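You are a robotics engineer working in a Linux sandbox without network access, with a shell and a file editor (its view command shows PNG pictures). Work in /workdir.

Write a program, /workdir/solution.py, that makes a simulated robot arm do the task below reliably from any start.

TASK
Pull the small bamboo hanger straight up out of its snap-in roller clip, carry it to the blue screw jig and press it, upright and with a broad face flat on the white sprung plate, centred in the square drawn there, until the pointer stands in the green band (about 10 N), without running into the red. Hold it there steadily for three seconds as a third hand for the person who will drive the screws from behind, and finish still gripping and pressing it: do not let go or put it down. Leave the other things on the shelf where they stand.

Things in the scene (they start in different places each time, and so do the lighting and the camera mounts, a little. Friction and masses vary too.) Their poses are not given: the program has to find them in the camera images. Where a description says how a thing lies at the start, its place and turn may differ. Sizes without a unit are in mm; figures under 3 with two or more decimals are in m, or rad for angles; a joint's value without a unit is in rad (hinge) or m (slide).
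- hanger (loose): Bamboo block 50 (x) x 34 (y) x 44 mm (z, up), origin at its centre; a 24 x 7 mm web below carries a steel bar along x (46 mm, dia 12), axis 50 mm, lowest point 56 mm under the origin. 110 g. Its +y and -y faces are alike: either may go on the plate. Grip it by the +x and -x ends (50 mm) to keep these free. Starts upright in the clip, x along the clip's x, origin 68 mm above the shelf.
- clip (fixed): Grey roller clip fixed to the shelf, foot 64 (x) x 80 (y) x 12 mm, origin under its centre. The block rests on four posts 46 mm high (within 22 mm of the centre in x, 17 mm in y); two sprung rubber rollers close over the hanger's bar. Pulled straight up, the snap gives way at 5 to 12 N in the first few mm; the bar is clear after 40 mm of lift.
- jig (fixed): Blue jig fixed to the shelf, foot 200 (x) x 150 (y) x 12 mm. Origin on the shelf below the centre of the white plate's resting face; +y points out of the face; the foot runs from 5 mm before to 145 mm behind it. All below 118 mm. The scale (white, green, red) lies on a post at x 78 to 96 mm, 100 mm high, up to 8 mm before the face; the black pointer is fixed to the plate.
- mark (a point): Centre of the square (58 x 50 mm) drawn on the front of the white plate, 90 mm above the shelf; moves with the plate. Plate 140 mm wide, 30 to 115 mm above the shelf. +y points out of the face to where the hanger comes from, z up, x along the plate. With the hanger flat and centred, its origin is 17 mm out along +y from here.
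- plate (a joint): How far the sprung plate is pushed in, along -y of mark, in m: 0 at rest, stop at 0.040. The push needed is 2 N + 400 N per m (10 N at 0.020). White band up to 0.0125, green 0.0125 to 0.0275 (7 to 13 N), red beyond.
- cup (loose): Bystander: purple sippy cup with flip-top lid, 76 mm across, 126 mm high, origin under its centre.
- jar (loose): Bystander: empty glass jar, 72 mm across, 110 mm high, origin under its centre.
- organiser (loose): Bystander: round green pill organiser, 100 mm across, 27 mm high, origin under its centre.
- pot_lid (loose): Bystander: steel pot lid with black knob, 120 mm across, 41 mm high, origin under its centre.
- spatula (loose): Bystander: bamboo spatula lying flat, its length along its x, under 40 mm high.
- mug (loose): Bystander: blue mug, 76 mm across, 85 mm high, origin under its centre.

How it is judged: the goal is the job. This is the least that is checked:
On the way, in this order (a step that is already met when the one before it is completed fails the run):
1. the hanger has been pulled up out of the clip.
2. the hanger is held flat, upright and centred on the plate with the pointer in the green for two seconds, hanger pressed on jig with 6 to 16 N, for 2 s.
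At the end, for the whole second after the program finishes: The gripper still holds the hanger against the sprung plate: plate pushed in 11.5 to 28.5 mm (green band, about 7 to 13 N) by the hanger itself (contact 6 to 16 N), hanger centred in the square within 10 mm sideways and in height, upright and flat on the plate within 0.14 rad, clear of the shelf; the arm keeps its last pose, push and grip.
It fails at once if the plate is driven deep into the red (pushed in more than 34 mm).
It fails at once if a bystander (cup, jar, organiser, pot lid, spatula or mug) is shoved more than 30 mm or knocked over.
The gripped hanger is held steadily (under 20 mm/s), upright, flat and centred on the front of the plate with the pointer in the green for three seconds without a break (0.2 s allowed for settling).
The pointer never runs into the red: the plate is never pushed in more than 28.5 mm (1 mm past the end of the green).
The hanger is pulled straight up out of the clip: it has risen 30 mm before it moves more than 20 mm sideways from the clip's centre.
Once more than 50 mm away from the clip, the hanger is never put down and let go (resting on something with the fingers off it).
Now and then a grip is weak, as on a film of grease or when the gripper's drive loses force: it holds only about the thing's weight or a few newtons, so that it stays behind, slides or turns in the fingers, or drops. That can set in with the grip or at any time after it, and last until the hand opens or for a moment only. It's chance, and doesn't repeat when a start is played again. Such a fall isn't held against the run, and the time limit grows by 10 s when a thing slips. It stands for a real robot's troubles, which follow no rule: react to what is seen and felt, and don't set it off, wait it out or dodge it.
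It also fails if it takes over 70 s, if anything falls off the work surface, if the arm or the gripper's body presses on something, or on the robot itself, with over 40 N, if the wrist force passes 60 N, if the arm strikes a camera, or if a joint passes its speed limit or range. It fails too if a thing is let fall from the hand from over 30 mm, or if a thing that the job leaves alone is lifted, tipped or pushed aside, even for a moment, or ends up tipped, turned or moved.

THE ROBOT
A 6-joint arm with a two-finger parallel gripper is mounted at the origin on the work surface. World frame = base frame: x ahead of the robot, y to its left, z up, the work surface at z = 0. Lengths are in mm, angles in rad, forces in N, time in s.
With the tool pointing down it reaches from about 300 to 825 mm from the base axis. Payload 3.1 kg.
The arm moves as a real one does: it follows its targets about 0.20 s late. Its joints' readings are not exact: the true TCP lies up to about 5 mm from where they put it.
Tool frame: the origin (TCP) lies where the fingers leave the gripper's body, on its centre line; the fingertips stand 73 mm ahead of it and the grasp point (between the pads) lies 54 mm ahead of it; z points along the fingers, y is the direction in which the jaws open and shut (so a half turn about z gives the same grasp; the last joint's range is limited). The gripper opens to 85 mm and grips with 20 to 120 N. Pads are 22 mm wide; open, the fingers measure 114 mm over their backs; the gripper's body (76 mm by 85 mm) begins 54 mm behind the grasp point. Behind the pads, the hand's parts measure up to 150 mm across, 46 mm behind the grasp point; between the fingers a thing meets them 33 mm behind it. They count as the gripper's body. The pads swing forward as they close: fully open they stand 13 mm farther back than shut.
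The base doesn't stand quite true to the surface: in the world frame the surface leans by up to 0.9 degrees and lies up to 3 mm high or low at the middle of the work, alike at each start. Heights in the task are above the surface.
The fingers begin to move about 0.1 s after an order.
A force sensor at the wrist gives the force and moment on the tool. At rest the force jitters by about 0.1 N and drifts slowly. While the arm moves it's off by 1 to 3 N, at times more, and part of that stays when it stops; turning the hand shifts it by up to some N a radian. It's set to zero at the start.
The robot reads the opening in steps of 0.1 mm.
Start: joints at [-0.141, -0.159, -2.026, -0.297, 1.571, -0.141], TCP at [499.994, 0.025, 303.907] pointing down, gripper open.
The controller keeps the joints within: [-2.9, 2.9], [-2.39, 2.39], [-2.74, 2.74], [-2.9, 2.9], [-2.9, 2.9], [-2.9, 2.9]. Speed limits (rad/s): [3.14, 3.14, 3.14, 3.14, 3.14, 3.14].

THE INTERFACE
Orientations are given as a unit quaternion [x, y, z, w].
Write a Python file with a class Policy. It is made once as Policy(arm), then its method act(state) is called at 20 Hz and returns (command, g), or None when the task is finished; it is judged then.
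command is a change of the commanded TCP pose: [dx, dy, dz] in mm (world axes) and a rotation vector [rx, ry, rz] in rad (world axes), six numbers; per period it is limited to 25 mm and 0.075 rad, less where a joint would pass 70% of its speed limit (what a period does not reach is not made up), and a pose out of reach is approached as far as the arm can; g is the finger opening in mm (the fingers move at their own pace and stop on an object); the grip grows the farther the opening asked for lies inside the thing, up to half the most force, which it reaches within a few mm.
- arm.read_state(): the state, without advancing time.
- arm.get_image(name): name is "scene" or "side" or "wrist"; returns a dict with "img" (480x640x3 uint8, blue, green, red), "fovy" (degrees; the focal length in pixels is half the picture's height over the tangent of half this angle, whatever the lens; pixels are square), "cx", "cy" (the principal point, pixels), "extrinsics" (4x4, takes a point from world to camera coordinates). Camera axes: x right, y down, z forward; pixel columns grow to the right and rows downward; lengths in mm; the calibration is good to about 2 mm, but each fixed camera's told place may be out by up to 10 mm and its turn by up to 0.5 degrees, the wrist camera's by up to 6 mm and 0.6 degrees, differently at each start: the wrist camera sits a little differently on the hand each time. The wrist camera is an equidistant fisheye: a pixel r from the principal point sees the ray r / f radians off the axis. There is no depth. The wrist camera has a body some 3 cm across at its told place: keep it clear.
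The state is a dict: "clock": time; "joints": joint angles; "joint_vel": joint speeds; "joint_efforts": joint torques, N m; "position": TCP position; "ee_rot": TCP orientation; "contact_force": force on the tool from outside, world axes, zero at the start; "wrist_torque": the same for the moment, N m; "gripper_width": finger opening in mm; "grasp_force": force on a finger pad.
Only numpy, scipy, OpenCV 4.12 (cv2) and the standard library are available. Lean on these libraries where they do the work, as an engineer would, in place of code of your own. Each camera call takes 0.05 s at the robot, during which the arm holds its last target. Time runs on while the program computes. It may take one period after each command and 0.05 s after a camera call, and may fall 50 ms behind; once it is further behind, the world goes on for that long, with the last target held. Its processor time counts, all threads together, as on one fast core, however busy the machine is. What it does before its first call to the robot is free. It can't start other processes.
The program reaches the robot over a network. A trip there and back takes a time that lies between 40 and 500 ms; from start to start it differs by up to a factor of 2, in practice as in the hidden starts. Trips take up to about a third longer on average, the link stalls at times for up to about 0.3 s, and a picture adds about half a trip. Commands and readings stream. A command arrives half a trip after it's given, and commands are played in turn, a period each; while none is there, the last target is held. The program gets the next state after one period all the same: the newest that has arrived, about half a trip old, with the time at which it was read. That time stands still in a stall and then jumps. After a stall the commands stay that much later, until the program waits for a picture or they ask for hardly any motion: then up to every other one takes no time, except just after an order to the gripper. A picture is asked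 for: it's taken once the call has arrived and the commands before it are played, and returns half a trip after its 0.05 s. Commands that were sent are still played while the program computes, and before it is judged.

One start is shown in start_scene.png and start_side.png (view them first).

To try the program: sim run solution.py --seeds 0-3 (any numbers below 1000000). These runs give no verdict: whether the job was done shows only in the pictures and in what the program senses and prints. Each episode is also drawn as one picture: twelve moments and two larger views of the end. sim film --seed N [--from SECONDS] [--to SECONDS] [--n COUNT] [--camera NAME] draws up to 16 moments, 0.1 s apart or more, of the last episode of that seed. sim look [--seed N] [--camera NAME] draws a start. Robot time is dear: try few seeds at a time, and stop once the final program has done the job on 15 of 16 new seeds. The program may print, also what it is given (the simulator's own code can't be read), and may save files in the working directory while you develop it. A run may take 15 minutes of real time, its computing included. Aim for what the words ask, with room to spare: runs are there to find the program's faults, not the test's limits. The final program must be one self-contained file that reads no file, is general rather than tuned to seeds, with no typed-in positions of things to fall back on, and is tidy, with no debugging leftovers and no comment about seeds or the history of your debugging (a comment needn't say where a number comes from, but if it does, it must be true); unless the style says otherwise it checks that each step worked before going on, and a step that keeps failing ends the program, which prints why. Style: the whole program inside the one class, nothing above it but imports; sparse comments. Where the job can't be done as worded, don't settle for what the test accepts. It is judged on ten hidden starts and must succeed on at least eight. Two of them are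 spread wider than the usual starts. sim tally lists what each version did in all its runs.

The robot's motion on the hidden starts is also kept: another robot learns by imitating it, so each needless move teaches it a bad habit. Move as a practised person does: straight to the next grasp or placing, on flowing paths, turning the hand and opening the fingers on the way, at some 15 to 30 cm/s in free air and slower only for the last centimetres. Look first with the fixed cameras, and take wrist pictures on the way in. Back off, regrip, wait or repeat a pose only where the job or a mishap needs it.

View /workdir/start_scene.png

View /workdir/start_side.png

```bash
cd /workdir; ls -la; sim --help; sim run --help; sim look --help; sim film --help; nproc; python3 -V
```

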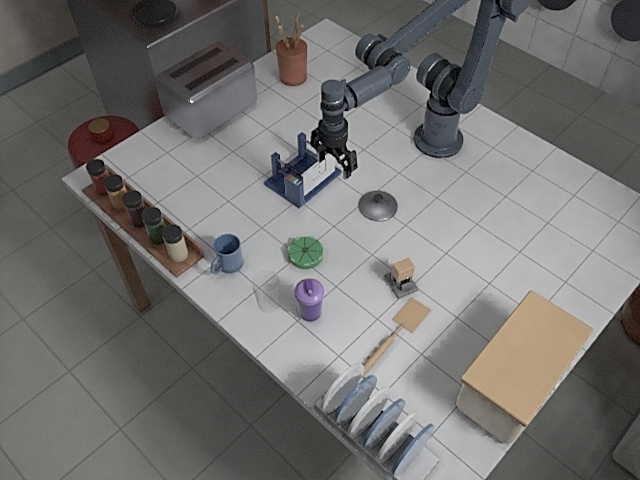

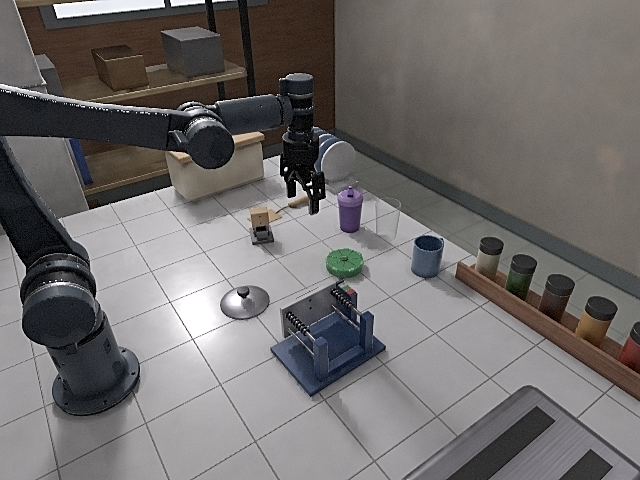

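```text
total 940
drwxr-xr-x  3 agent agent   4096 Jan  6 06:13 .
drwxr-xr-x 23 root  root    4096 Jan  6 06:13 ..
drwxr-xr-x  2 agent agent   4096 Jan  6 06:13 pics
-rw-r--r--  1 agent agent 463511 Jan  1  1970 start_scene.png
-rw-r--r--  1 agent agent 480556 Jan  1  1970 start_side.png
usage: sim [-h] {run,look,film,tally} ...

positional arguments:
  {run,look,film,tally}

options:
  -h, --help            show this help message and exit
usage: sim run [-h] [--seeds SEEDS] [--film] program

positional arguments:
  program

options:
  -h, --help     show this help message and exit
  --seeds SEEDS
  --film
usage: sim look [-h] [--seed SEED] [--camera CAMERA]

options:
  -h, --help       show this help message and exit
  --seed SEED
  --camera CAMERA
usage: sim film [-h] [--seed SEED] [--from START] [--to STOP] [--n N]
                [--camera CAMERA]

options:
  -h, --help       show this help message and exit
  --seed SEED
  --from START
  --to STOP
  --n N
  --camera CAMERA
4
Python 3.13.15
```

```bash
cd /workdir; ls pics; sim look --seed 1; sim look --seed 1 --camera wrist; sim look --seed 2 --camera side; ls pics; python3 -c "import matplotlib"
```

```text
picture: /workdir/pics/look_1.png
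picture: /workdir/pics/look_2.png
picture: /workdir/pics/look_3.png
look_1.png
look_2.png
look_3.png
Traceback (most recent call last):
  File "<string>", line 1, in <module>
    import matplotlib
ModuleNotFoundError: No module named 'matplotlib'
```

View /workdir/pics/look_1.png

View /workdir/pics/look_2.png

View /workdir/pics/look_3.png

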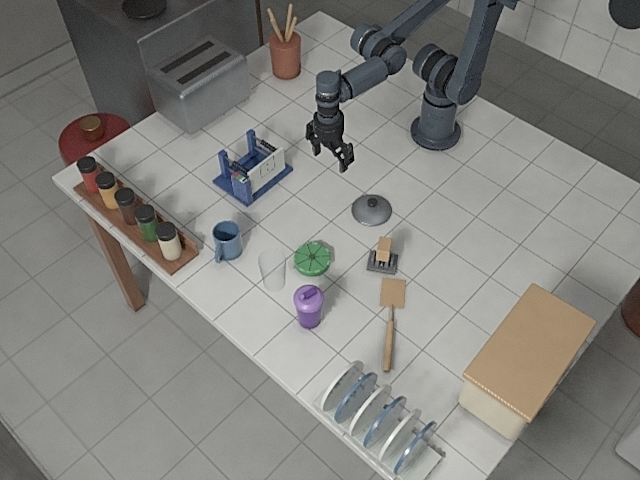

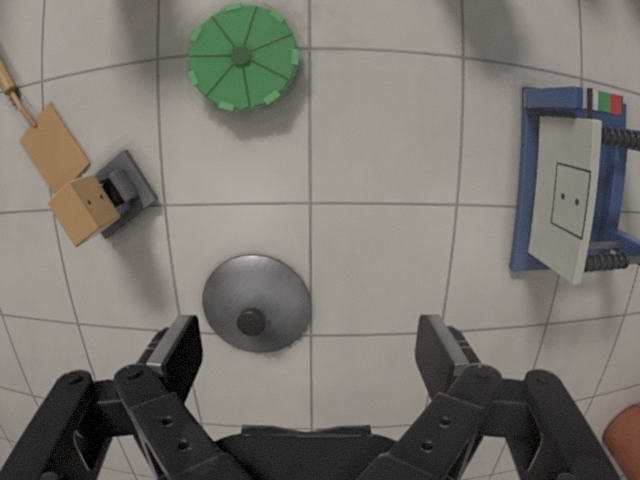

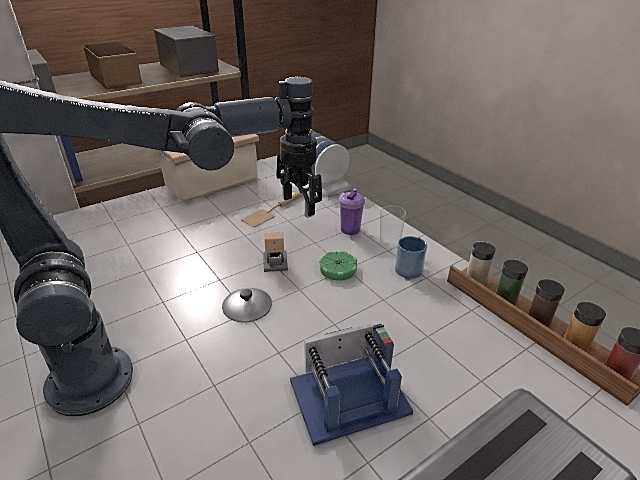

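```bash
cd /workdir; mkdir -p data; cat > cap.py <<'E'
import numpy as np, pickle, os, time
class Policy:
    def __init__(s, arm):
        s.arm=arm
    def act(s, st):
        d={'st':st}
        for n in ('scene','side','wrist'):
            d[n]=s.arm.get_image(n); print(n, s.arm.read_state()['clock'])
        k=len(os.listdir('/workdir/data'))
        pickle.dump(d,open('/workdir/data/s%d_%d.pkl'%(k,time.time_ns()%100000),'wb'))
        np.set_printoptions(precision=3,suppress=True)
        print(st)
        for n in ('scene','side','wrist'): print(n,{k:v for k,v in d[n].items() if k!='img'})
        return None
E
sim run cap.py --seeds 0-0; sim run cap.py --seeds 1-9 | grep -v '^ ' | cut -c1-150 | head -60; ls data
```

```text
seed 0: ran (2.5 s)
  peaks (forces smoothed over 0.04 s; joint_speed as a share of its limit): {'wrist_N': 1.35, 'joint_speed': 0.01}
  printed:
    scene 0.2667
    side 0.6917
    wrist 1.0917
    {'clock': 0.0, 'joints': array([-0.145, -0.153, -2.033, -0.289,  1.573, -0.141]), 'joint_vel': array([-0.   ,  0.024, -0.025,  0.015, -0.001,  0.   ]), 'joint_efforts': array([  0.147, -14.172,  18.216,  -4.491,  -0.003,   0.015]), 'position': array([497.449,  -1.41 , 296.17 ]), 'ee_rot': array([ 1.   , -0.002, -0.009, -0.002]), 'contact_force': array([0., 0., 0.]), 'wrist_torque': array([-0.   , -0.001,  0.   ]), 'grasp_force': 0.0, 'gripper_width': 85.40999999999998}
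    scene {'fovy': 40.78480351017191, 'cx': 332.76091295734545, 'cy': 239.99174338558504, 'extrinsics': array([[  -0.69 ,    0.724,   -0.002,  336.352],
           [   0.581,    0.551,   -0.599, -338.109],
           [  -0.433,   -0.414,   -0.801, 2122.299],
           [   0.   ,    0.   ,    0.   ,    1.   ]])}
    side {'fovy': 55.313546625202456, 'cx': 321.52250259031126, 'cy': 239.66635645547575, 'extrinsics': array([[   0.832,   -0.555,    0.018, -464.045],
           [  -0.285,   -0.454,   -0.844,  264.056],
           [   0.477,    0.697,   -0.535,  905.965],
           [   0.   ,    0.   ,    0.   ,    1.   ]])}
    wrist {'fovy': 63.86468126759173, 'cx': 312.66672190374226, 'cy': 242.81553152912997, 'extrinsics': array([[ -0.005,  -1.   ,  -0.004,   4.452],
           [ -0.95 ,   0.004,   0.312, 430.667],
           [ -0.311,   0.005,  -0.95 , 525.12 ],
           [  0.   ,   0.   ,   0.   ,   1.   ]])}
1 run
seed 1: ran (2.59 s)
seed 2: ran (2.48 s)
seed 3: ran (2.27 s)
seed 4: ran (2.53 s)
seed 5: ran (2.53 s)
seed 6: ran (2.38 s)
seed 7: ran (2.15 s)
seed 8: ran (2.6 s)
seed 9: ran (2.54 s)
9 run
s0_74604.pkl
s1_19432.pkl
s2_62214.pkl
s3_49722.pkl
s4_93285.pkl
s5_55919.pkl
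s6_96463.pkl
s7_21504.pkl
s8_32641.pkl
s9_4272.pkl
```

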